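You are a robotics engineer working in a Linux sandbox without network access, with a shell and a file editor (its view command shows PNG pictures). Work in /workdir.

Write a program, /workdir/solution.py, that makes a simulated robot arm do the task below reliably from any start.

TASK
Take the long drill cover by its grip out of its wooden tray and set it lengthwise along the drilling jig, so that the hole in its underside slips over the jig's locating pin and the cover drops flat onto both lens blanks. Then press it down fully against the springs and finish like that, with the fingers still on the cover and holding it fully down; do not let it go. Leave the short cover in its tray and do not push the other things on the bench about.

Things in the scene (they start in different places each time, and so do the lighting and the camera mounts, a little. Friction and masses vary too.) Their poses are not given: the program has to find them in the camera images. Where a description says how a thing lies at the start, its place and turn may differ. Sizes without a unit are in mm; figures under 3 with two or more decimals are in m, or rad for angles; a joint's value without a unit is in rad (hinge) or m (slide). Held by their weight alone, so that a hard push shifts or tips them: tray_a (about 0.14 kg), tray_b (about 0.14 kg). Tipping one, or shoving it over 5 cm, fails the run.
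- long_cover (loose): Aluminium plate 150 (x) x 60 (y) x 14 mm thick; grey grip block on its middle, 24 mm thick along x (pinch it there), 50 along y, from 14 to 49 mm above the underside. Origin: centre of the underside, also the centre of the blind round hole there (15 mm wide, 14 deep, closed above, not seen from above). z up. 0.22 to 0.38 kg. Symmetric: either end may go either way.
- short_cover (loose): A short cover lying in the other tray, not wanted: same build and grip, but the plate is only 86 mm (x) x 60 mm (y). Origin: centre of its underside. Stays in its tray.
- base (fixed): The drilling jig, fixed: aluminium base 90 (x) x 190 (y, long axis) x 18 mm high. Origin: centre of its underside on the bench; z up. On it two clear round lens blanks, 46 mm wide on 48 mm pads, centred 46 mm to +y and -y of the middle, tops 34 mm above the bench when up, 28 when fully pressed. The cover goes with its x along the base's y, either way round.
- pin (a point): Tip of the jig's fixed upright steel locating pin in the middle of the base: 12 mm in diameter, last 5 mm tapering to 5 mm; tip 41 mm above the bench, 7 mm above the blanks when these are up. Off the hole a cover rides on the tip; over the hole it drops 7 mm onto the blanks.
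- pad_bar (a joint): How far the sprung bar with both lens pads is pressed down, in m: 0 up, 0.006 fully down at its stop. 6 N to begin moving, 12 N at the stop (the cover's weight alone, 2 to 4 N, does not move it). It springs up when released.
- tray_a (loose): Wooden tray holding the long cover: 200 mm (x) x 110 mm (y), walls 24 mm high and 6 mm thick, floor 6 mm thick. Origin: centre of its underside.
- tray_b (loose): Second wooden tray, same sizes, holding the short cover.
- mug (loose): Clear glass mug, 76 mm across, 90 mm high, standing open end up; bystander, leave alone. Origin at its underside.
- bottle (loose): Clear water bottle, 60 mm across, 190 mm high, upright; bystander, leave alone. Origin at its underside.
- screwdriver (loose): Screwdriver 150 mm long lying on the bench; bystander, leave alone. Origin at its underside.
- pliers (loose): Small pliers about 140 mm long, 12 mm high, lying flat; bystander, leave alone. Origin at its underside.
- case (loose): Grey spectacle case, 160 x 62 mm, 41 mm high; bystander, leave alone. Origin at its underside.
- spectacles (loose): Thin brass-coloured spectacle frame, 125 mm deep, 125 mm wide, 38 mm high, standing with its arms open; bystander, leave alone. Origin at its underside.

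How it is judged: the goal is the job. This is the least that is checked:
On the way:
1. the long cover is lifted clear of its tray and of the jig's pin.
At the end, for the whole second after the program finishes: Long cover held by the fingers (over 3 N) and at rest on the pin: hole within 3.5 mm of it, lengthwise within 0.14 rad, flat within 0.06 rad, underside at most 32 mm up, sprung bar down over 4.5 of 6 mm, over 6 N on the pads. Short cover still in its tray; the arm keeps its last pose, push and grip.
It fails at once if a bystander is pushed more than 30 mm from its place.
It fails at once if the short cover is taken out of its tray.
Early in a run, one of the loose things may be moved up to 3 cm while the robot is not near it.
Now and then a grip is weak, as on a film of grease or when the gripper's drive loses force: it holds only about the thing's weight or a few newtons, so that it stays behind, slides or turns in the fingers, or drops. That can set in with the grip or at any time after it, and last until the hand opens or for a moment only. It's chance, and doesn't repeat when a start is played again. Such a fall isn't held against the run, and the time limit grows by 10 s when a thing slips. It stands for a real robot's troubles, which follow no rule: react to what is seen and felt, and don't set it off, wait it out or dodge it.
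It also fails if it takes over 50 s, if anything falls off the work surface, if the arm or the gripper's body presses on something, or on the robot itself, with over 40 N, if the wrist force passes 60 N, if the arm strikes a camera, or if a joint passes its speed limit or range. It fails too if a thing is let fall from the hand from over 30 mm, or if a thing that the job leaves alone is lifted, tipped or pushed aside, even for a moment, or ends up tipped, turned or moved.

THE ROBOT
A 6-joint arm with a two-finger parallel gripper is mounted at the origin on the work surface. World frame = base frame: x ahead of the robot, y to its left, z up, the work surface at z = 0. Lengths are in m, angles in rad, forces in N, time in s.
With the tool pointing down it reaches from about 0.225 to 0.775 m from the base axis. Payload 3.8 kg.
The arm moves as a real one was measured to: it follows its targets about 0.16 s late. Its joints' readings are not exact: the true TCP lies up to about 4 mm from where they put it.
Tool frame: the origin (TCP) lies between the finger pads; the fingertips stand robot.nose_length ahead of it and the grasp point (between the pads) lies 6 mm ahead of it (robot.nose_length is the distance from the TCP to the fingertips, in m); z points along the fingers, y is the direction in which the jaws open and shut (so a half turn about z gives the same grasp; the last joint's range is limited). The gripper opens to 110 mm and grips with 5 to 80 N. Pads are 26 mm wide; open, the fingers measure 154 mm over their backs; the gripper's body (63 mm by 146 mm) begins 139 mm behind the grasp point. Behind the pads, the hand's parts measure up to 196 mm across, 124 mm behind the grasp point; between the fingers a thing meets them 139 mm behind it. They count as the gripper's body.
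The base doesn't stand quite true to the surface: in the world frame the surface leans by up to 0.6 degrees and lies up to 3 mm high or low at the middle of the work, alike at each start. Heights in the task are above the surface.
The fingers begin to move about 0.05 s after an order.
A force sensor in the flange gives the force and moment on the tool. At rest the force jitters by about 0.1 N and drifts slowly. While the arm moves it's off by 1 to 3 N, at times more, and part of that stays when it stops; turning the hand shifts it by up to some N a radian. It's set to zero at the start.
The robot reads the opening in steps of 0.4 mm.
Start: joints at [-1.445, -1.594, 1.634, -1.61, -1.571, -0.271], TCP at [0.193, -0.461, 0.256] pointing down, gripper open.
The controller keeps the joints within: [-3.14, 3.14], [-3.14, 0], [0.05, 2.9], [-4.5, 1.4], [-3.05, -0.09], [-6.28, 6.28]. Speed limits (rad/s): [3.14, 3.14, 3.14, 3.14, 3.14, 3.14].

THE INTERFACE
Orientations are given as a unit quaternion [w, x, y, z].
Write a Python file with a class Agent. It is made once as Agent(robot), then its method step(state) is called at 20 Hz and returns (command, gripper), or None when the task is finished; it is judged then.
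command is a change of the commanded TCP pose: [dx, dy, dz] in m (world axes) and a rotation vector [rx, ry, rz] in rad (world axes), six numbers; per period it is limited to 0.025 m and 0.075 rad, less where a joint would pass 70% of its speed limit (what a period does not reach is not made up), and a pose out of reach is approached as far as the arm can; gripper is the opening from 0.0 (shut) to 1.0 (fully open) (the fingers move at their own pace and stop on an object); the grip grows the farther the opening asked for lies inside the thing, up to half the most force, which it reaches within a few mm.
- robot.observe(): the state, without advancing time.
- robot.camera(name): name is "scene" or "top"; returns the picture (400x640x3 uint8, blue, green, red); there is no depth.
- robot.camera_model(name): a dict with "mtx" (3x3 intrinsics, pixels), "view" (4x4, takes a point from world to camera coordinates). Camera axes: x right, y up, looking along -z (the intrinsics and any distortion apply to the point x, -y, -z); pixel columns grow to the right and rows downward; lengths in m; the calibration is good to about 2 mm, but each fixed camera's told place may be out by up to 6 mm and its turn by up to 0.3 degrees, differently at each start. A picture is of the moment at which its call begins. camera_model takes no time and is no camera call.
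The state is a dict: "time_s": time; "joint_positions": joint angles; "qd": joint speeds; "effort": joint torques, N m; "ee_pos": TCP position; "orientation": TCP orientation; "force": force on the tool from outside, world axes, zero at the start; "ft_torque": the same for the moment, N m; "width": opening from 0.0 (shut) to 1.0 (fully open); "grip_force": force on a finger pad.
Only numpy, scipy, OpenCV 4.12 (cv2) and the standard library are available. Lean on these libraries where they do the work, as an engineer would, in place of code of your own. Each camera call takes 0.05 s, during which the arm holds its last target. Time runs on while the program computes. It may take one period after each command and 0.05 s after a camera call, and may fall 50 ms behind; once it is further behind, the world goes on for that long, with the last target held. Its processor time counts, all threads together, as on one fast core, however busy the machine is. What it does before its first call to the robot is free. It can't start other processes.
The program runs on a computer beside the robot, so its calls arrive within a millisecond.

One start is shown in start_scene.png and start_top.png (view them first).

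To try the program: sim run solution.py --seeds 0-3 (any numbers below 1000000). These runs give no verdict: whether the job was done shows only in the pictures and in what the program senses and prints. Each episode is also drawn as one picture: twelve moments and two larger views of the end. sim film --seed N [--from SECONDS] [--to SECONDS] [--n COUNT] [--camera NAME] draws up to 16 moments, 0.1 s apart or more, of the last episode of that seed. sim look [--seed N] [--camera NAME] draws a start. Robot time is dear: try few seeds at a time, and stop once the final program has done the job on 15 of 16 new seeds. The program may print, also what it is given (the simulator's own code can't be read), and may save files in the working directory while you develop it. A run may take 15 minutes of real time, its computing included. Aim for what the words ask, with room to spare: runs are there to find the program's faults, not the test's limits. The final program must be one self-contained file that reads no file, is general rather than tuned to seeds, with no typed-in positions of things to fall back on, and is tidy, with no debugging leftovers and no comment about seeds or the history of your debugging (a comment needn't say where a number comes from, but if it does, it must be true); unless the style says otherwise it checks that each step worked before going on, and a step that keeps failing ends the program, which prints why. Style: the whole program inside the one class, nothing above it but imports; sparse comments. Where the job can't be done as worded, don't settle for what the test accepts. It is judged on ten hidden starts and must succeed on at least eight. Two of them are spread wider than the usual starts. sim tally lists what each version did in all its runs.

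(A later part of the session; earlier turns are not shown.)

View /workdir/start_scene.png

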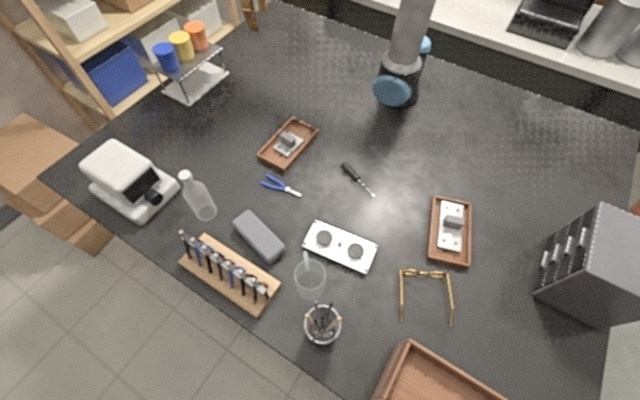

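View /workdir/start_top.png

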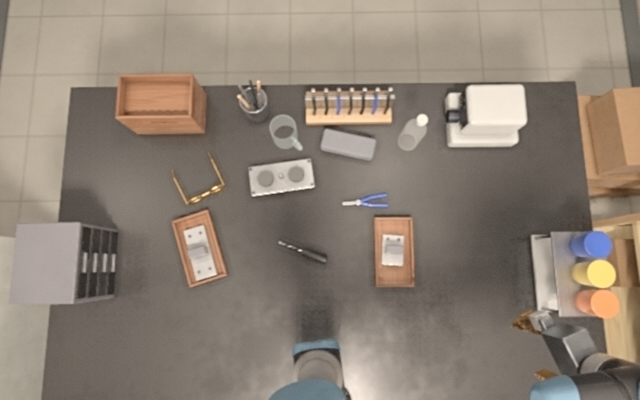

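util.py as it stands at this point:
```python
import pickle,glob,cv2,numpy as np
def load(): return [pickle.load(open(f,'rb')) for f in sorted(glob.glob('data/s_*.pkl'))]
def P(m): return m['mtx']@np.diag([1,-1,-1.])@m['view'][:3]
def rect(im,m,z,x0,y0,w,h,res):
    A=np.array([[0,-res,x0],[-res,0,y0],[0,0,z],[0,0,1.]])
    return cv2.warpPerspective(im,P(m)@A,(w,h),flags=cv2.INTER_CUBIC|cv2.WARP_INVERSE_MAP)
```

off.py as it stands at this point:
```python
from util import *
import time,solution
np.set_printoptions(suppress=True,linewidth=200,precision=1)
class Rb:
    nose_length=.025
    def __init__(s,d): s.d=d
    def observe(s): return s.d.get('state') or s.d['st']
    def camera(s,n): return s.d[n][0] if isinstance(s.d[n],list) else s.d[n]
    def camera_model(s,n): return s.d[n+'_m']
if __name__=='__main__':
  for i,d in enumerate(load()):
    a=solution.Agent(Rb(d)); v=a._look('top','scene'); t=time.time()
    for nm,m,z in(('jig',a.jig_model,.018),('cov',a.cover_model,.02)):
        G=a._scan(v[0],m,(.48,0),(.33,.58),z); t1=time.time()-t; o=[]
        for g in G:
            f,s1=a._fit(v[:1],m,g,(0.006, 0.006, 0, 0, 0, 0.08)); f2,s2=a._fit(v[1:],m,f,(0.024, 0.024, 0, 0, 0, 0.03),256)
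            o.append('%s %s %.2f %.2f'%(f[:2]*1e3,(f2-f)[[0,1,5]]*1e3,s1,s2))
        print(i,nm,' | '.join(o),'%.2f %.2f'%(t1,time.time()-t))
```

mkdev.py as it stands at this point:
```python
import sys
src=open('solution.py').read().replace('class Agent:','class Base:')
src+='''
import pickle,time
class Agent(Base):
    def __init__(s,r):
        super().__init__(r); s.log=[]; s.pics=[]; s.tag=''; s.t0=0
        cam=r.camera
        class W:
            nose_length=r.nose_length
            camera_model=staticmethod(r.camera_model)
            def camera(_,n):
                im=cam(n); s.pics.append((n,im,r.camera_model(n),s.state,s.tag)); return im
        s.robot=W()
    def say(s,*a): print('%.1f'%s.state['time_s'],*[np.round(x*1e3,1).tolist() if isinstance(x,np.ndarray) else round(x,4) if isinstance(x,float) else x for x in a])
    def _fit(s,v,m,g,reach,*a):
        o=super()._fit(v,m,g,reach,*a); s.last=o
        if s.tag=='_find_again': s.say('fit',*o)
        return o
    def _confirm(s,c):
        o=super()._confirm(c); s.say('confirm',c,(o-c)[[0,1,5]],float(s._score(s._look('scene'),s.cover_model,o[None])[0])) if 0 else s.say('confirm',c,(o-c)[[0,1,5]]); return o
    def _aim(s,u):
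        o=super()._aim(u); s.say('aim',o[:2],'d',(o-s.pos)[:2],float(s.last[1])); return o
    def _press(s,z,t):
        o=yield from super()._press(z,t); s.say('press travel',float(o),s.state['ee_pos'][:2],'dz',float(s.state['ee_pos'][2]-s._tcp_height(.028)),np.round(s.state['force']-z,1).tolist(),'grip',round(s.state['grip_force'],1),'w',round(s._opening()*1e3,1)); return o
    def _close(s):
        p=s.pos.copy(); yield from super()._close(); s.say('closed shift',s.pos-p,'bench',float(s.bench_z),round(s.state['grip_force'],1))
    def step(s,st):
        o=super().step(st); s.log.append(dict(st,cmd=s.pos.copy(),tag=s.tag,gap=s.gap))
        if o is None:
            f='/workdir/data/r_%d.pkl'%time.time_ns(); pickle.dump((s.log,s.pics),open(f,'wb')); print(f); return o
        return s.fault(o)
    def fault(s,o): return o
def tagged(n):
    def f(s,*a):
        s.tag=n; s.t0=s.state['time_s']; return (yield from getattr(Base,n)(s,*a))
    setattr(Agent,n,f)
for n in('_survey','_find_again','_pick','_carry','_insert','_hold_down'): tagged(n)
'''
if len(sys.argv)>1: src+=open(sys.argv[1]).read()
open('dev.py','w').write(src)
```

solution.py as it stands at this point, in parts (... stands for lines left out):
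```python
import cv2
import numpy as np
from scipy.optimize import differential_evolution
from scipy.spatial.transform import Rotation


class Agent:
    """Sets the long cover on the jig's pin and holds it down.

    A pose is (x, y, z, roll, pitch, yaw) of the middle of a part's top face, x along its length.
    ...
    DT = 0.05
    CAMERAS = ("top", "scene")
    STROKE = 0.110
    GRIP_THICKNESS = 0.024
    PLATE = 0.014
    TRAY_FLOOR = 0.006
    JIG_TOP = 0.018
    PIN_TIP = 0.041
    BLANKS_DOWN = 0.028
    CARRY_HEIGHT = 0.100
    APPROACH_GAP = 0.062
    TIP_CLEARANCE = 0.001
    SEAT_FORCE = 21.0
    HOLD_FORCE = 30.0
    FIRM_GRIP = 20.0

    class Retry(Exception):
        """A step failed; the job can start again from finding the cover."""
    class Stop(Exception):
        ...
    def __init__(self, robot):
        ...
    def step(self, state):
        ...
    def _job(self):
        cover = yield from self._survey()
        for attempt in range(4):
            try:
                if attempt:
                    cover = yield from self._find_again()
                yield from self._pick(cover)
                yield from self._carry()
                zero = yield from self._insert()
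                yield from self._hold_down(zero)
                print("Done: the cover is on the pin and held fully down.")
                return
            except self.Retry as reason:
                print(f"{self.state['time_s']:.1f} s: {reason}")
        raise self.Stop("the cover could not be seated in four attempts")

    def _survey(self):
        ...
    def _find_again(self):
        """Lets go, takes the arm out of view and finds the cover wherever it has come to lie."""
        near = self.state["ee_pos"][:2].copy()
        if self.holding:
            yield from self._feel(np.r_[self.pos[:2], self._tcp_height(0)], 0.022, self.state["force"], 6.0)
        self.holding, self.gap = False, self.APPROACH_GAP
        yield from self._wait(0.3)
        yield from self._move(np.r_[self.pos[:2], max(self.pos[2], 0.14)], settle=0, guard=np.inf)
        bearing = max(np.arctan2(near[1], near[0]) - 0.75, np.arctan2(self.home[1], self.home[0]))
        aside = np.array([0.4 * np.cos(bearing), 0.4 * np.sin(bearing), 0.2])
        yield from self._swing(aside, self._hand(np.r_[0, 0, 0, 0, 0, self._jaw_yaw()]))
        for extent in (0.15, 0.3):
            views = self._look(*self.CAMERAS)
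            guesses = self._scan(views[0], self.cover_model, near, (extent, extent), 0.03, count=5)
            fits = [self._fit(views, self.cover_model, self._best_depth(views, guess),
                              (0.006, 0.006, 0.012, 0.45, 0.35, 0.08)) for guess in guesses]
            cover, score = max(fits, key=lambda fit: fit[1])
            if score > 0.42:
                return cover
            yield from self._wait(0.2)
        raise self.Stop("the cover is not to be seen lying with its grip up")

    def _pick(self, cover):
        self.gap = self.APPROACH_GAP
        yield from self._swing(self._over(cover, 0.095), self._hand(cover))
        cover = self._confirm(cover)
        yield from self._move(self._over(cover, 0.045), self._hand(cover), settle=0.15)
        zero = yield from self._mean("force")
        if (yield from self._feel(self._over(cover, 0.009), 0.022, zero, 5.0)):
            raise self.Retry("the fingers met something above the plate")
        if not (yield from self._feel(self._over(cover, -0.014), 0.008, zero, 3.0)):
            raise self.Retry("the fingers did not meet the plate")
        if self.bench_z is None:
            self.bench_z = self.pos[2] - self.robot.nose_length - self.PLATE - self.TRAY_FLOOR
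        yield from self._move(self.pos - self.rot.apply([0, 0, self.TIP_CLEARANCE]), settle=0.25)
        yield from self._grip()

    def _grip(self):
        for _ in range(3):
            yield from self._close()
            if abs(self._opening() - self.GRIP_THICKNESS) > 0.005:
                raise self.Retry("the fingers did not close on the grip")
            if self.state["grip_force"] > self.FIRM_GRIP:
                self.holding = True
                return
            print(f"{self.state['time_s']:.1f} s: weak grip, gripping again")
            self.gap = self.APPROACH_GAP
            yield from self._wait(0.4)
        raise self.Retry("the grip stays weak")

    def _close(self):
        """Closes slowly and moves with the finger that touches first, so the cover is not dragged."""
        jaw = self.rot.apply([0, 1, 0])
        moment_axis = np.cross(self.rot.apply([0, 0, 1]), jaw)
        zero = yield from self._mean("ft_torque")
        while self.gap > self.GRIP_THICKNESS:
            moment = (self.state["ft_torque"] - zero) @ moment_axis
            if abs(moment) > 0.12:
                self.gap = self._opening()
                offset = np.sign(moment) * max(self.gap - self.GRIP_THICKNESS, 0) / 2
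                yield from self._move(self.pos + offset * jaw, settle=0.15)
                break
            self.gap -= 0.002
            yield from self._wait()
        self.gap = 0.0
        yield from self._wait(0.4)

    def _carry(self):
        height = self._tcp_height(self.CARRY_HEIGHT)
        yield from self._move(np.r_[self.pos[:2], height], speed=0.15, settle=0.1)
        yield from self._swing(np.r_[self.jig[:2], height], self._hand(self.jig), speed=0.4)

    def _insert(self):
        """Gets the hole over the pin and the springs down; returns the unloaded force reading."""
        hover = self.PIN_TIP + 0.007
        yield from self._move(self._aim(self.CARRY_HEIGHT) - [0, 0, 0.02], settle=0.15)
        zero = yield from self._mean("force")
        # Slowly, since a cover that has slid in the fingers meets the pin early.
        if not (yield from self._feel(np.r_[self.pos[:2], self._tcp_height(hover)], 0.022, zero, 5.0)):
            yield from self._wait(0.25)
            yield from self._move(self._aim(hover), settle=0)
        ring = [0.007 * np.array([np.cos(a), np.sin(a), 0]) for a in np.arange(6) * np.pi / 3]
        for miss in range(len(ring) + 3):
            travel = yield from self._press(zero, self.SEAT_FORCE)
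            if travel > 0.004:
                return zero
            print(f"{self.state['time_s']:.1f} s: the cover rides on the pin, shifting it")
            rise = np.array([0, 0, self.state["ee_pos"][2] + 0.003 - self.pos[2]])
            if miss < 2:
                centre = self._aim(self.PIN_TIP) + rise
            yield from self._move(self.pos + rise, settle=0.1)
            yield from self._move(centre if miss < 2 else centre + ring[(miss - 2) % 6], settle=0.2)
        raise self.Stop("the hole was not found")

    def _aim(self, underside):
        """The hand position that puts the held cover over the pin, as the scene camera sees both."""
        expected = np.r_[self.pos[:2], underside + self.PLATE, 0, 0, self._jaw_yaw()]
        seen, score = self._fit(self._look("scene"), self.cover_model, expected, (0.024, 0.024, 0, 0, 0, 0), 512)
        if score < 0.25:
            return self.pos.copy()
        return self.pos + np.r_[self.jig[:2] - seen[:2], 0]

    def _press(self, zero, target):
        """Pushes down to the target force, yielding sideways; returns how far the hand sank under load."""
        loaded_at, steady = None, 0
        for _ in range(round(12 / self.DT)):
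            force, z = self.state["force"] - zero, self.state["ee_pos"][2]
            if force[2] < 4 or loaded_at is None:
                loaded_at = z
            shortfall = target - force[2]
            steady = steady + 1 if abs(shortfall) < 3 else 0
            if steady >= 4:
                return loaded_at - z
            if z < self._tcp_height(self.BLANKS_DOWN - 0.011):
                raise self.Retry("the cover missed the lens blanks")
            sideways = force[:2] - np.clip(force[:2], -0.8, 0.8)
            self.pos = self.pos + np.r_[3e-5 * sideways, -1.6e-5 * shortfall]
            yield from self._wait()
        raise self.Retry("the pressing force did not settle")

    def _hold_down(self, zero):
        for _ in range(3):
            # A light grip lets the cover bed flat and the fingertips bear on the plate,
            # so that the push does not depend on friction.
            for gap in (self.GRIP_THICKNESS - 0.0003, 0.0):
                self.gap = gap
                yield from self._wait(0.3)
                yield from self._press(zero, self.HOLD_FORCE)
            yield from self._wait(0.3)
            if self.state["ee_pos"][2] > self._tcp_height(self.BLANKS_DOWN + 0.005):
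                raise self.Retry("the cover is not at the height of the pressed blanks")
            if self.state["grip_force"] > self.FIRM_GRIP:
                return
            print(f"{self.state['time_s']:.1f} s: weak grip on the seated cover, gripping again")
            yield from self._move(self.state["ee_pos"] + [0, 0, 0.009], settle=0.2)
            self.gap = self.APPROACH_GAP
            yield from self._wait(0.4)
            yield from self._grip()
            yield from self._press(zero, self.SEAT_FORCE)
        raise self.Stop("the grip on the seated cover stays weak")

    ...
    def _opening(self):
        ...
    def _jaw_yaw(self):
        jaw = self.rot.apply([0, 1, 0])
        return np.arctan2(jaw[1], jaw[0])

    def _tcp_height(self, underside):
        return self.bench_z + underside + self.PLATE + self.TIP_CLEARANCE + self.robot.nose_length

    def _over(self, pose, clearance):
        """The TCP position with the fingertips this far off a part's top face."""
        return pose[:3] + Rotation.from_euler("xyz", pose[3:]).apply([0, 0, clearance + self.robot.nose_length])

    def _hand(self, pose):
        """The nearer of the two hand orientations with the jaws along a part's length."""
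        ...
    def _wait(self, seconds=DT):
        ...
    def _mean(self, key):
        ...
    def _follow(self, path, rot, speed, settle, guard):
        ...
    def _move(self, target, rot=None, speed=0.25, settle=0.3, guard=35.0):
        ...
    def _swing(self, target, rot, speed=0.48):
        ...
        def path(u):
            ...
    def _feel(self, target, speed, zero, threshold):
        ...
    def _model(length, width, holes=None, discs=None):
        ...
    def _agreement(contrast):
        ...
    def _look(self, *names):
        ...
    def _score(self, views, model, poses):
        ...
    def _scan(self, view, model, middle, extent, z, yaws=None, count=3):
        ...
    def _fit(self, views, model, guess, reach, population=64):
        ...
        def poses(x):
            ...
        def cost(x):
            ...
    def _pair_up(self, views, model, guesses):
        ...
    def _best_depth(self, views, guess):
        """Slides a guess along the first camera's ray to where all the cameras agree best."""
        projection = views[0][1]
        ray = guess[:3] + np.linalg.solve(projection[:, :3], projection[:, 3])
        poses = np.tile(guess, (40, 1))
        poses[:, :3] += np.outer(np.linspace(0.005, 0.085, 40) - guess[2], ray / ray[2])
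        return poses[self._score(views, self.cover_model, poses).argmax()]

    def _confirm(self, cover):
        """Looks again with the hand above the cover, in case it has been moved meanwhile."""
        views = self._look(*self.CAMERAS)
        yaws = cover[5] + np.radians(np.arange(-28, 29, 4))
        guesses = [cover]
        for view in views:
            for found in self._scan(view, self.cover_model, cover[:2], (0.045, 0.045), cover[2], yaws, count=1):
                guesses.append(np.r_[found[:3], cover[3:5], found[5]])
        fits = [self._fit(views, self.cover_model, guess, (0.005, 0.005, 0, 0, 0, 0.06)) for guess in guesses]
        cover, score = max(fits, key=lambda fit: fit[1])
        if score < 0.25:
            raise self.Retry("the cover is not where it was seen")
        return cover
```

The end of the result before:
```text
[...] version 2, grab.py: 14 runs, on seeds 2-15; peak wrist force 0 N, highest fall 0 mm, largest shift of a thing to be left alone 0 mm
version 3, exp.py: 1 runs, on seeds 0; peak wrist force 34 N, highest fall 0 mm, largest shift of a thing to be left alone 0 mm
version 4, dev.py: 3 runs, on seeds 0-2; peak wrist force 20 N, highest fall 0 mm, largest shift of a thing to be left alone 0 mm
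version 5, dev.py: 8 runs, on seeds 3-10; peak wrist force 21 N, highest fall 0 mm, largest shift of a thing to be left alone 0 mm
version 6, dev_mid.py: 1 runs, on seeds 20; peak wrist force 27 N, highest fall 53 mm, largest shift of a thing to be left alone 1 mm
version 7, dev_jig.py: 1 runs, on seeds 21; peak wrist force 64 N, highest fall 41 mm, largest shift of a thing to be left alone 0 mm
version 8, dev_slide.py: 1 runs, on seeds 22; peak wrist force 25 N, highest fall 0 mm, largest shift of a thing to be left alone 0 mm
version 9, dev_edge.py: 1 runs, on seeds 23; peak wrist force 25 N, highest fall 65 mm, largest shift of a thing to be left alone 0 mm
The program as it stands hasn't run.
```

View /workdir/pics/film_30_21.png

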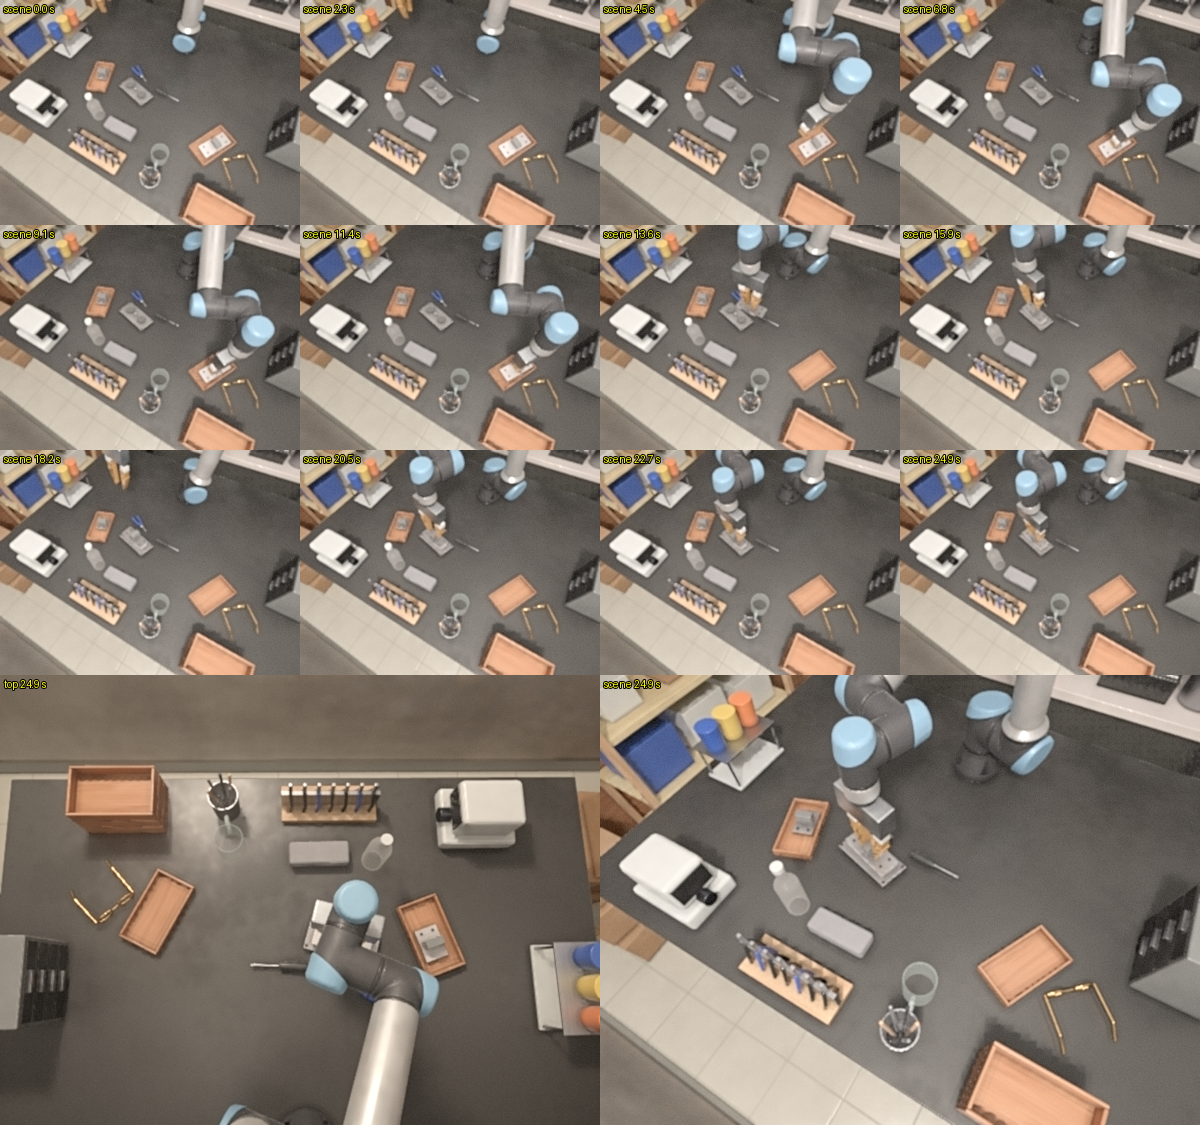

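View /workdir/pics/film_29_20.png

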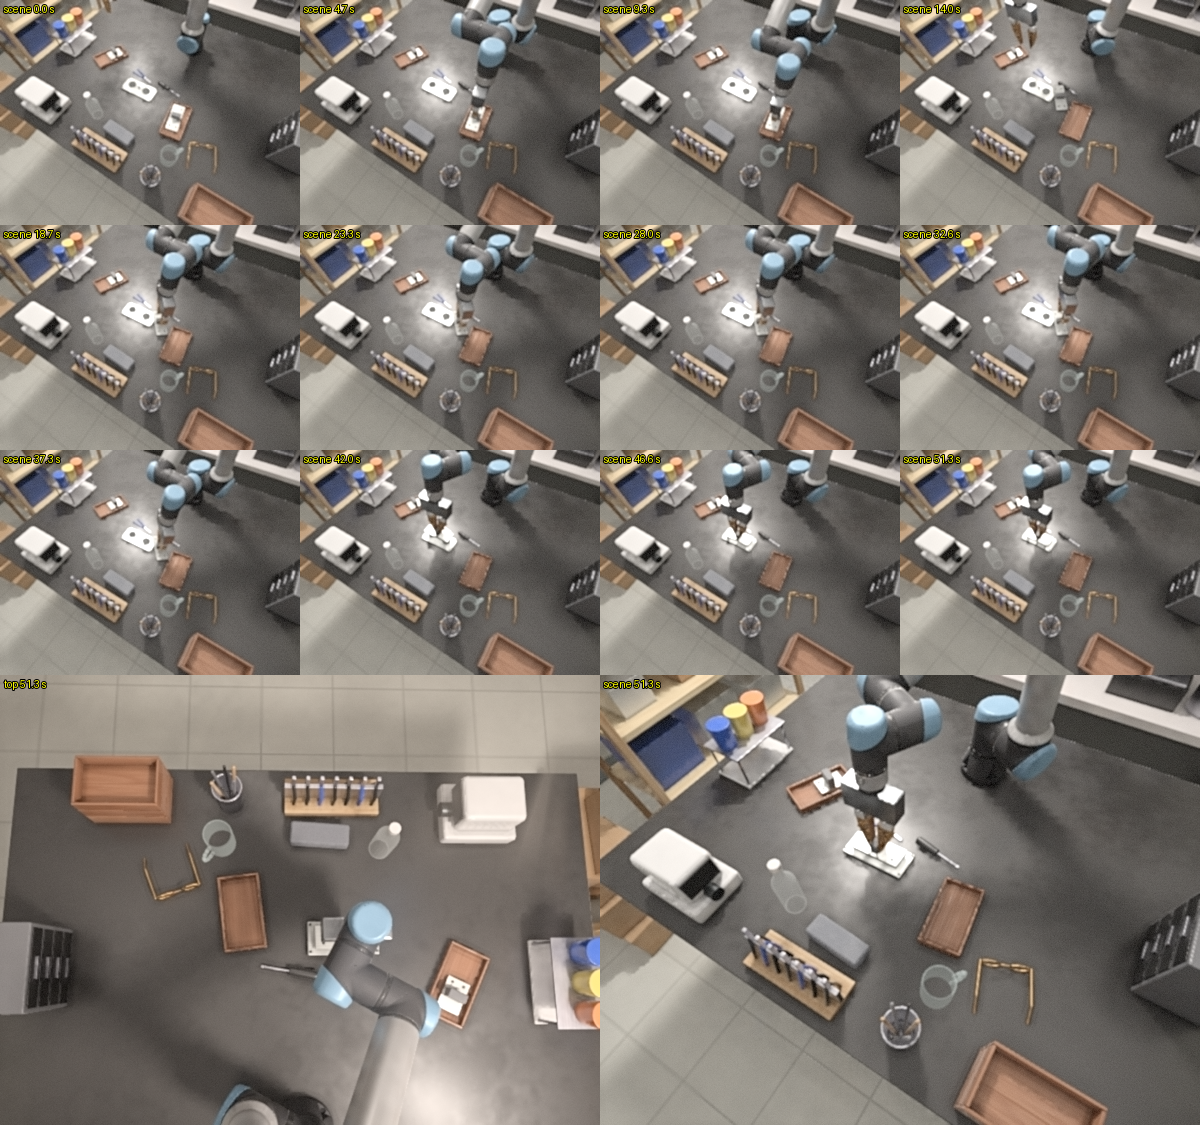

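```bash
cd /workdir; cat >> f_jig.py <<'E'
_f=Agent.fault
def f2(s,o):
    l=s.state
    if l['time_s']>22: print('%.2f'%l['time_s'],(l['ee_pos']*1e3).round(1),((s.pos-l['ee_pos'])*1e3).round(1),l['force'].round(1),l['ft_torque'].round(2),round(s.gap*1e3,1),round(l['width']*110,1),round(l['grip_force'],1),file=open('/workdir/t.log','a'))
    return _f(s,o)
Agent.fault=f2
E
python3 mkdev.py f_jig.py; cp dev.py dev_jig.py; rm -f t.log; sim run dev_jig.py --seeds 21 | head -3; head -75 t.log
```

```text
seed 21: ran (37.08 s, 1.52 s of it while the program computed)
  peaks (forces smoothed over 0.04 s; joint_speed as a share of its limit): {'wrist_N': 26.22, 'joint_speed': 0.43}
  printed:
22.02 [ 492.1 -101.9   79.2] [-0.1 -0.  -1.6] [-0.6 -1.3  0.5] [ 0.08 -0.17  0.06] 62.0 62.0 0.0
22.07 [ 492.1 -101.9   78.7] [-0.1 -0.  -1.6] [-0.4 -1.5  0.9] [ 0.08 -0.16  0.06] 62.0 62.0 0.0
22.12 [ 492.1 -101.9   78.4] [-0.1  0.  -1.6] [-0.7 -2.1  0.8] [ 0.1  -0.17  0.06] 62.0 62.0 0.0
22.18 [ 492.  -101.9   78. ] [-0.1 -0.  -1.6] [-0.7 -2.   0.6] [ 0.08 -0.18  0.06] 62.0 62.0 0.0
22.23 [ 492.  -101.9   77.6] [-0.1 -0.  -1.6] [-0.9 -1.4 -0. ] [ 0.07 -0.19  0.06] 62.0 62.0 0.0
22.27 [ 492.  -102.    77.2] [-0.1  0.  -1.6] [-0.6 -1.9 -0.2] [ 0.06 -0.19  0.06] 62.0 62.0 0.0
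22.32 [ 492.  -102.    76.8] [-0.1 -0.  -1.6] [-1.  -1.9 -0.2] [ 0.07 -0.2   0.07] 62.0 62.0 0.0
22.38 [ 491.9 -102.    76.4] [-0.1 -0.  -1.6] [-0.9 -1.8  0.1] [ 0.08 -0.2   0.07] 62.0 62.0 0.0
22.43 [ 491.9 -102.    76. ] [-0.1 -0.  -1.6] [-0.5 -1.7 -0.1] [ 0.07 -0.18  0.07] 62.0 62.0 0.0
22.48 [ 491.9 -102.    75.6] [-0.1  0.  -1.6] [-0.5 -2.3 -0.1] [ 0.06 -0.18  0.05] 62.0 62.0 0.0
22.52 [ 491.9 -102.    75.2] [-0.1 -0.  -1.6] [-0.6 -2.1  0.1] [ 0.08 -0.18  0.06] 62.0 62.0 0.0
22.57 [ 491.8 -102.    74.8] [-0.1 -0.  -1.6] [-0.6 -1.9  0.3] [ 0.08 -0.19  0.06] 62.0 62.0 0.0
22.62 [ 491.8 -102.    74.4] [-0.1 -0.  -1.6] [-0.8 -1.4  0.6] [ 0.07 -0.18  0.06] 62.0 62.0 0.0
22.68 [ 491.8 -102.    74. ] [-0.1 -0.  -1.6] [-0.9 -1.8  0.4] [ 0.08 -0.18  0.07] 62.0 62.0 0.0
22.73 [ 491.8 -102.    73.6] [-0.1 -0.  -1.6] [-0.7 -1.5  0.2] [ 0.08 -0.18  0.07] 62.0 62.0 0.0
22.77 [ 491.7 -102.    73.2] [-0.1 -0.  -1.6] [-0.6 -1.4  0.7] [ 0.08 -0.16  0.05] 62.0 62.0 0.0
22.82 [ 491.7 -102.    72.8] [-0.1 -0.  -1.6] [-0.6 -1.9  1. ] [ 0.09 -0.18  0.07] 62.0 62.0 0.0
22.88 [ 491.7 -102.    72.4] [-0.1 -0.  -1.6] [-0.5 -1.6  0.9] [ 0.09 -0.17  0.05] 62.0 62.0 0.1
22.93 [ 491.7 -102.    72. ] [-0.1 -0.  -1.6] [-1.  -1.8  1.3] [ 0.11 -0.19  0.06] 62.0 62.0 0.5
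22.98 [ 491.7 -102.    71.7] [-0.2 -0.  -1.7] [-1.4 -1.4  2.8] [ 0.18 -0.15  0.07] 62.0 62.0 1.1
23.02 [ 491.7 -102.    71.4] [-0.2  0.  -1.7] [-1.3 -1.5  2.7] [ 0.22 -0.12  0.07] 62.0 62.0 1.2
23.07 [ 491.7 -102.    71. ] [0. 0. 0.] [-0.9 -1.6  3.4] [ 0.23 -0.13  0.06] 62.0 62.0 1.3
23.12 [ 491.7 -102.    70.6] [ 0.  -0.   0.8] [-0.8 -1.4  3.6] [ 0.26 -0.14  0.06] 62.0 62.0 1.5
23.18 [ 491.7 -102.    70.5] [ 0.1 -0.   1.5] [-1.  -1.5  3.6] [ 0.24 -0.15  0.06] 62.0 62.0 1.5
23.23 [ 491.7 -102.    70.8] [0.1 0.  1.2] [-1.5 -1.1  3.2] [ 0.26 -0.08  0.07] 62.0 62.0 1.4
23.27 [ 491.7 -102.    71.2] [ 0.  -0.   0.8] [-1.5 -1.   2.8] [ 0.26 -0.02  0.07] 62.0 62.0 1.2
23.32 [ 491.8 -102.    71.5] [-0.  -0.   0.4] [-1.3 -1.2  2.7] [ 0.25 -0.    0.08] 62.0 62.0 1.1
23.38 [ 491.8 -102.    71.8] [-0.  -0.   0.2] [-1.2 -1.1  1.9] [ 0.23 -0.01  0.07] 62.0 62.0 0.9
23.43 [ 491.8 -102.    71.9] [-0.  -0.   0.1] [-0.9 -1.3  1.3] [ 0.21 -0.06  0.07] 62.0 62.0 0.7
23.48 [ 491.8 -102.    72. ] [-0. -0.  0.] [-1.  -1.4  1.4] [ 0.19 -0.09  0.06] 62.0 62.0 0.6
23.52 [ 491.8 -102.    72. ] [-0. -0. -0.] [-0.8 -1.3  1.1] [ 0.18 -0.1   0.07] 62.0 62.0 0.5
23.57 [ 491.8 -102.    72. ] [-0. -0. -0.] [-0.8 -1.3  1.8] [ 0.18 -0.11  0.07] 62.0 62.0 0.5
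23.62 [ 491.8 -102.    72. ] [-0. -0. -0.] [-0.8 -1.2  1.2] [ 0.18 -0.12  0.05] 62.0 62.0 0.5
23.68 [ 491.8 -102.    72. ] [-0.  0. -0.] [-1.1 -1.6  1. ] [ 0.18 -0.12  0.06] 60.0 62.0 0.5
23.73 [ 491.8 -102.    72. ] [-0. -0. -0.] [-0.7 -1.2  1.2] [ 0.16 -0.12  0.06] 58.0 62.0 0.5
23.77 [ 491.8 -102.    72. ] [-0.  -0.  -0.1] [-0.7 -1.2  1.2] [ 0.23 -0.22  0.05] 56.0 60.6 0.5
23.82 [ 491.8 -102.    72. ] [-0.1 -0.  -0.1] [-0.7 -1.3  1.2] [ 0.21 -0.22  0.05] 54.0 58.8 0.4
23.88 [ 491.8 -102.    72.1] [-0.1 -0.  -0.1] [-0.5 -1.1  0.9] [ 0.21 -0.21  0.06] 52.0 57.0 0.4
23.93 [ 491.8 -102.    72. ] [-0.  -0.  -0.1] [-0.5 -1.3  0.9] [ 0.19 -0.2   0.06] 50.0 55.2 0.4
23.98 [ 491.8 -102.    72.1] [-0.  -0.  -0.1] [-0.7 -1.4  1. ] [ 0.18 -0.2   0.05] 48.0 53.0 0.3
24.02 [ 491.8 -102.    72. ] [-0.1 -0.  -0. ] [-0.8 -1.3  0.6] [ 0.17 -0.21  0.05] 46.0 51.2 0.3
24.07 [ 491.8 -102.    72. ] [-0. -0. -0.] [-0.6 -1.6  0.8] [ 0.16 -0.21  0.07] 44.0 49.1 0.3
24.12 [ 491.8 -102.    72. ] [-0. -0. -0.] [-0.7 -1.5  0.7] [ 0.16 -0.2   0.06] 42.0 46.9 0.2
24.18 [ 491.8 -102.    72. ] [-0.  0. -0.] [-0.7 -1.2  0.7] [ 0.15 -0.2   0.05] 40.0 45.2 0.2
24.23 [ 491.8 -102.    72. ] [-0. -0. -0.] [-0.9 -1.3  0.6] [ 0.13 -0.2   0.05] 38.0 43.0 0.2
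24.27 [ 491.8 -102.    72. ] [-0.  0. -0.] [-0.5 -1.2  0.5] [ 0.12 -0.19  0.06] 36.0 41.2 0.2
24.32 [ 491.8 -102.    72. ] [-0. -0. -0.] [-0.8 -1.2  0.4] [ 0.12 -0.19  0.05] 34.0 39.1 0.2
24.38 [ 491.7 -102.2   72. ] [-0.2 -0.8 -0. ] [-1.3 -3.2  0.4] [-0.5  -0.05  0.08] 36.9 36.9 1.0
24.43 [ 491.7 -102.2   72. ] [-0.8 -2.9  0.1] [-1.6 -3.2  0.5] [-0.53 -0.07  0.09] 36.9 35.1 1.1
24.48 [ 491.7 -102.3   72. ] [-1.4 -4.9  0.1] [-0.9 -1.4  0.2] [ 0.1  -0.21  0.05] 36.9 36.2 0.1
24.52 [ 491.5 -102.9   72. ] [-1.5 -5.4  0.1] [-1.  -0.8  0.3] [ 0.17 -0.22  0.06] 36.9 36.6 0.1
24.57 [ 491.2 -104.1   72.1] [-1.1 -4.1  0.1] [-1.2 -0.7  0.2] [ 0.12 -0.2   0.06] 36.9 36.9 0.1
24.62 [ 490.8 -105.5   72.1] [-0.8 -2.8  0.1] [-0.8 -1.5  0.1] [ 0.05 -0.19  0.06] 36.9 36.9 0.1
24.68 [ 490.5 -106.6   72.1] [-0.4 -1.6  0. ] [-0.7 -1.5  0.4] [ 0.03 -0.18  0.05] 36.9 36.9 0.1
24.73 [ 490.3 -107.4   72.1] [-0.2 -0.9  0. ] [-0.8 -1.5 -0. ] [ 0.04 -0.19  0.04] 0.0 36.9 0.0
24.77 [ 490.2 -107.8   72.2] [-0.1 -0.5  0. ] [-0.8 -1.5 -0.3] [ 0.04 -0.21  0.06] 0.0 36.9 0.0
24.82 [ 490.1 -108.    72.2] [-0.1 -0.2 -0. ] [-0.8 -1.1 -0.2] [ 0.04 -0.19  0.06] 0.0 28.0 0.0
24.88 [ 490.3 -108.    72.3] [-0.2 -0.2 -0.1] [-0.3 -0.4  1.8] [ 0.66 -0.27 -0.01] 0.0 22.2 39.8
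24.93 [ 490.2 -108.    72.3] [-0.2 -0.2 -0.1] [-0.5 -0.   1.6] [ 0.73 -0.37 -0.02] 0.0 22.2 39.8
24.98 [ 490.2 -108.    72.2] [-0.1 -0.2 -0.1] [ 0.  -0.1  1.8] [ 0.76 -0.41 -0.02] 0.0 22.2 39.8
25.02 [ 490.2 -108.1   72.3] [-0.2 -0.2 -0.1] [-0.   0.3  1.7] [ 0.77 -0.42 -0.03] 0.0 22.2 39.8
25.07 [ 490.2 -108.1   72.2] [-0.1 -0.2 -0.1] [0.2 0.  1.6] [ 0.78 -0.43 -0.03] 0.0 22.2 39.8
25.12 [ 490.2 -108.1   72.3] [-0.2 -0.2  0.9] [-0.1 -0.2  1.5] [ 0.79 -0.43 -0.04] 0.0 22.2 39.8
25.18 [ 490.2 -108.1   72.3] [-0.2 -0.2  3.6] [ 0.  -0.1  1.3] [ 0.78 -0.46 -0.04] 0.0 22.2 39.8
25.23 [ 490.2 -108.    72.4] [-0.1 -0.2  7.7] [ 0.4 -0.1 -0.9] [ 0.73 -0.66 -0.04] 0.0 22.2 39.8
25.27 [ 490.1 -108.1   73.1] [ 0.  -0.2 12.4] [-0.8 -1.9 -3.5] [ 0.15 -0.43  0.05] 0.0 22.2 39.8
25.32 [ 489.8 -108.1   74.7] [ 0.3 -0.2 17.1] [-1.4 -1.  -4.4] [ 0.07 -0.26  0.06] 0.0 22.2 39.9
25.38 [ 489.7 -108.1   77.5] [ 0.3 -0.1 21.1] [-0.6 -1.9 -4.3] [ 0.07 -0.29  0.07] 0.0 22.2 39.9
25.43 [ 489.7 -108.1   81.5] [ 0.3 -0.1 24.2] [-1.  -1.8 -3.9] [ 0.06 -0.3   0.08] 0.0 22.2 39.9
25.48 [ 489.8 -108.1   86.6] [ 0.3 -0.1 26.2] [-0.5 -2.7 -3.4] [ 0.06 -0.29  0.08] 0.0 22.2 39.9
25.52 [ 489.9 -108.2   92.5] [ 0.2 -0.1 27.2] [-0.6 -2.1 -2.9] [ 0.06 -0.28  0.07] 0.0 22.2 39.9
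25.57 [ 489.9 -108.2   99. ] [ 0.1 -0.1 27. ] [-0.2 -1.6 -3.2] [ 0.05 -0.28  0.07] 0.0 22.2 39.9
25.62 [ 490.  -108.2  105.7] [ 0.1 -0.  25.6] [-0.9 -1.8 -2.8] [ 0.06 -0.27  0.05] 0.0 22.2 39.9
25.68 [ 490.1 -108.3  112.4] [-0.  -0.  23.1] [-1.2 -1.8 -4.2] [ 0.05 -0.29  0.07] 0.0 22.2 39.9
25.73 [ 490.1 -108.3  118.8] [-0.   0.  19.4] [-0.8 -2.2 -4.1] [ 0.07 -0.28  0.07] 0.0 22.2 39.9
```

```bash
cd /workdir; cat > conf.py <<'E'
from util import *
import sys
rows=[]
for f in sorted(glob.glob('data/r_*'))[int(sys.argv[1]):]:
    log,pics=pickle.load(open(f,'rb')); r=[]
    for n,im,m,st,tag in [p for p in pics if p[4]=='_pick'][:2]:
        p=st['ee_pos']; r.append(rect(im,m,.02,p[0]+.14,p[1]+.11,220,280,.001))
    rows.append(np.hstack(r))
while len(rows)%4: rows.append(rows[0]*0)
cv2.imwrite('pics/conf.png',np.vstack([np.hstack(rows[i:i+4]) for i in range(0,len(rows),4)]))
E
python3 conf.py 0
```

View /workdir/pics/conf.png

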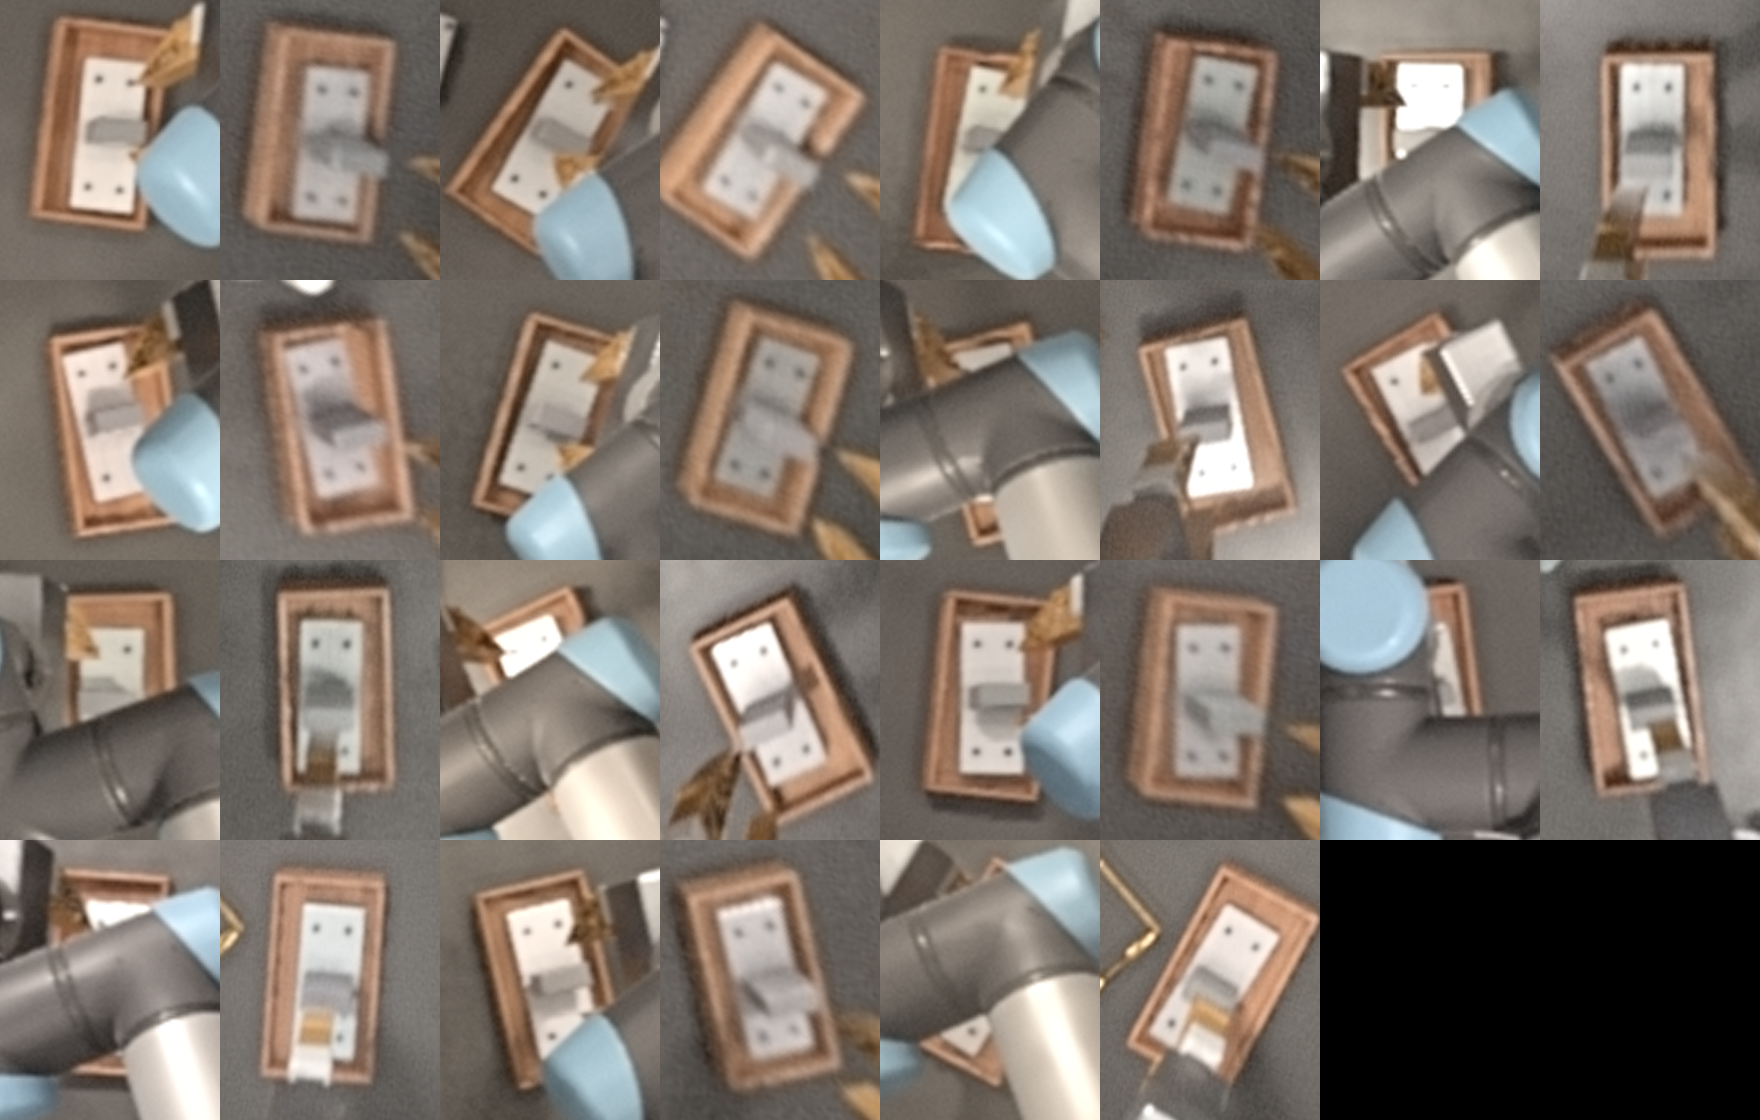

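```bash
cd /workdir; python3 - <<'E'
s=open('solution.py').read()
def rep(a,b,n=1):
    global s
    assert s.count(a)==n,a
    s=s.replace(a,b)
def between(a,b,new):
    global s
    i=s.index(a); j=s.index(b,i) if b else len(s); s=s[:i]+new+s[j:]
rep("TIP_CLEARANCE = 0.001","TIP_CLEARANCE = 0.002")
between("    def _pick(","    def _carry(",'''    def _pick(self, cover):
        self.gap = self.APPROACH_GAP
        yield from self._swing(self._over(cover, 0.11), self._hand(cover))
        cover = self._confirm(cover)
        yield from self._move(self._over(cover, 0.045), self._hand(cover), settle=0.15)
        zero = yield from self._mean("force")
        if not (yield from self._feel(self._over(cover, 0.009), 0.022, zero, 5.0)):
            yield from self._touch_plate(zero)
        if np.linalg.norm(self.pos - self._over(cover, 0)) > 0.022:
            raise self.Retry("the fingers met something above the plate")
        if self.bench_z is None:
            self.bench_z = self.pos[2] - self.robot.nose_length - self.PLATE - self.TRAY_FLOOR
        yield from self._grip()

    def _touch_plate(self, zero):
        if not (yield from self._feel(self._ahead(0.024), 0.008, zero, 3.0)):
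            raise self.Retry("the fingers did not meet the plate")

    def _grip(self):
        """Takes the grip, starting with the open fingers touching the plate."""
        for attempt in range(3):
            if attempt:
                yield from self._reopen()
            yield from self._move(self._ahead(-self.TIP_CLEARANCE), settle=0.1)
            yield from self._close()
            if abs(self._opening() - self.GRIP_THICKNESS) > 0.005:
                raise self.Retry("the fingers did not close on the grip")
            if self.state["grip_force"] > self.FIRM_GRIP:
                self.holding = True
                return
            self._report("the grip is weak")
        raise self.Retry("gripping again did not help")

    def _reopen(self):
        """Takes the fingers right off the cover, then puts them back on its plate, open."""
        self.holding, self.gap = False, self.APPROACH_GAP + 0.02
        yield from self._wait(0.2)
        yield from self._move(self._ahead(-0.004), settle=0.2)
        self.gap = self.APPROACH_GAP
        zero = yield from self._mean("force")
        yield from self._touch_plate(zero)

    def _close(self):
        """Closes slowly and gives way to the finger that touches first, so the cover is not dragged."""
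        jaw = self.rot.apply([0, 1, 0])
        moment_axis = np.cross(self.rot.apply([0, 0, 1]), jaw)
        zero, shifts = (yield from self._mean("ft_torque")), 0
        while self.gap > self.GRIP_THICKNESS - 0.003:
            moment = (self.state["ft_torque"] - zero) @ moment_axis
            offset = min((self._opening() - self.GRIP_THICKNESS) / 2, 0.008)
            if abs(moment) > 0.2 and offset > 0.001 and shifts < 4:
                self.gap, shifts = self._opening(), shifts + 1
                yield from self._move(self.pos + np.sign(moment) * offset * jaw, settle=0.15)
                zero = yield from self._mean("ft_torque")
            self.gap -= 0.002
            yield from self._wait()
        self.gap = 0.0
        yield from self._wait(0.4)

''')
between("    def _insert(","    def _press(",'''    def _insert(self):
        """Gets the hole over the pin and the springs down; returns the unloaded force reading."""
        hover = self.PIN_TIP + 0.007
        yield from self._move(self._aim(self.CARRY_HEIGHT, 0.024) - [0, 0, 0.02], settle=0.15)
        zero = yield from self._mean("force")
        # Slowly, since a cover that has slid in the fingers meets the pin early.
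        if not (yield from self._feel(np.r_[self.pos[:2], self._tcp_height(hover)], 0.022, zero, 5.0)):
            yield from self._wait(0.25)
            yield from self._move(self._aim(hover, 0.008), settle=0)
        angles = np.arange(6) * np.pi / 3
        pattern = np.vstack([[0, 0], 0.007 * np.c_[np.cos(angles), np.sin(angles)]])
        tried = []
        # The pin's tip is rigid, whereas the blanks sink on their springs.
        while (yield from self._press(zero, self.SEAT_FORCE)) < 0.004:
            self._report("the cover rides on the pin")
            tried.append(self.state["ee_pos"][:2])
            if len(tried) <= 2:
                spots = self._aim(self.PIN_TIP, 0.024)[:2] + pattern
            untried = spots[cdist(spots, tried).min(axis=1) > 0.003]
            if not len(untried) or len(tried) > 9:
                raise self.Stop("the hole was not found")
            clear = self.state["ee_pos"][2] + 0.003
            yield from self._move(np.r_[self.pos[:2], clear], settle=0.1)
            yield from self._move(np.r_[untried[0], clear], settle=0.1)
        return zero

    def _aim(self, underside, reach):
        """The hand position that puts the held cover over the pin, as the scene camera sees both."""
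        hand = self.state["ee_pos"][:2]
        middle = hand if underside == self.CARRY_HEIGHT else self.jig[:2]
        expected = np.r_[middle, underside + self.PLATE, 0, 0, self._jaw_yaw()]
        seen, score = self._fit(self._look("scene"), self.cover_model, expected, (reach, reach, 0, 0, 0, 0), 512)
        if score < 0.3:
            return self.pos.copy()
        return np.r_[hand + self.jig[:2] - seen[:2], self.pos[2]]

''')
rep('''        middle = hand if underside == self.CARRY_HEIGHT else self.jig[:2]
        expected = np.r_[middle, underside''','''        expected = np.r_[self.jig[:2], underside''')
rep("from scipy.spatial.transform","from scipy.spatial.distance import cdist\nfrom scipy.spatial.transform")
rep('''                print(f"{self.state['time_s']:.1f} s: {reason}")
        raise self.Stop("the cover could not be seated in four attempts")
''','''                self._report(reason)
        raise self.Stop("the cover could not be seated in four attempts")

    def _report(self, trouble):
        print(f"{self.state['time_s']:.1f} s: {trouble}")
''')
between('''            print(f"{self.state['time_s']:.1f} s: weak grip on''',"            yield from self._grip()",'''            self._report("the grip on the seated cover is weak")
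            yield from self._move(self.state["ee_pos"] + [0, 0, 0.009], settle=0)
            yield from self._reopen()
''')
rep('''    def _over(self''','''    def _ahead(self, distance):
        return self.pos + self.rot.apply([0, 0, distance])

    def _over(self''')
between("    def _confirm(",None,'''    def _confirm(self, cover):
        """Looks again from close above, in case the cover has been moved; the arm may block one camera."""
        yaws = cover[5] + np.radians(np.arange(-28, 29, 4))
        fits = []
        for view in self._look(*self.CAMERAS):
            found = self._scan(view, self.cover_model, cover[:2], (0.045, 0.045), cover[2], yaws, count=1)[0]
            found[3:5] = cover[3:5]
            fits += [self._fit([view], self.cover_model, guess, (0.005, 0.005, 0, 0, 0, 0.06))
                     for guess in (cover, found)]
        best, best_score = max(fits, key=lambda fit: fit[1])
        if best_score < 0.35:
            raise self.Retry("the cover is not where it was seen")
        return np.mean([pose for pose, score in fits
                        if score > 0.85 * best_score and np.linalg.norm(pose[:2] - best[:2]) < 0.008], axis=0)
''')
rep("score > 0.42","score > 0.48")
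open('solution.py','w').write(s)
E
sed -i 's/def _aim(s,u):/def _aim(s,u,r):/; s/_aim(u);/_aim(u,r);/' mkdev.py
cat > off4.py <<'E'
from off import *
for f in sorted(glob.glob('data/r_*')):
    log,pics=pickle.load(open(f,'rb'))
    mk=lambda ps:{**{p[0]:p[1] for p in ps},**{p[0]+'_m':p[2] for p in ps},'st':ps[0][3]}
    rb=Rb(mk(pics[:2])); a=solution.Agent(rb)
    try: next(a._survey())
    except StopIteration as e: c=e.value
    rb.d=mk(pics[2:4]); o=[]
    for d in([0,0,0],[.03,0,.1],[0,-.03,-.2],[-.021,.021,.3]):
        g=c.copy(); g[[0,1,5]]+=d; o.append((a._confirm(g)-c)[[0,1,5]]*1e3)
    print(*o)
E
OMP_NUM_THREADS=1 python3 off4.py
```

```text
[-0.1  0.1 -2.5] [-0.1  0.2 -1.8] [-0.1  0.1 -3.3] [-0.1  0.1 -4.1]
[-0.2  0.5 -4. ] [-0.1  0.4 -4. ] [-0.2  0.4 -4.5] [-0.2  0.5 -5.2]
[-0.7 -0.2 -5.8] [-0.7 -0.1 -4.3] [-0.8 -0.2 -6.9] [-0.9 -0.2 -2.8]
[-1.6 -1.3 -5.9] [-2.  -1.3 -2.1] [-1.9 -1.3 -4.3] [-2.  -1.3 -5.1]
[-0.6 -0.1 -5.2] [-0.4 -0.  -6.9] [-0.4 -0.  -7.8] [-0.5 -0.  -6.2]
[ 0.2  0.4 -2.4] [ 0.1  0.4 -4.3] [ 0.1  0.5 -3.5] [ 0.2  0.4 -3.2]
[-0.4 -0.7  9.7] [-0.5 -0.7 10.7] [-0.5 -0.5 11.5] [-0.4 -0.5 11.3]
[-0.2 -0.6  1.3] [-0.1 -0.7 -0.9] [-0.1 -0.5  1.3] [-0.1 -0.5  1.4]
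[ 1.  -1.4 10.4] [ 0.9 -1.3  4. ] [ 0.8 -1.3  1.1] [ 1.  -1.4 10.3]
[-2.2 -1.3  0.6] [-2.1 -1.4  1.5] [-2.3 -1.4  0.6] [-2.1 -1.4  1.7]
[0.1 0.3 1.5] [-0.1  0.4  1.4] [-0.   0.3 -1. ] [-0.1  0.3 -0. ]
[ 0.4 -0.7 -0.6] [ 0.3 -0.8 -1.7] [ 0.5 -0.8  0.3] [ 0.4 -0.6  0.9]
[ 0.6 -2.9  9.7] [ 0.6 -2.8 10.6] [ 0.6 -2.9 12.2] [ 0.5 -2.9 11.8]
[ 0.   0.4 -9.4] [-0.   0.3 -8.6] [ 0.1  0.4 -6.4] [-0.1  0.4 -8.6]
[-2.2 -1.2  6.4] [-2.3 -1.1  7.2] [-2.2 -1.3  6.2] [-2.2 -1.2  4.1]
```

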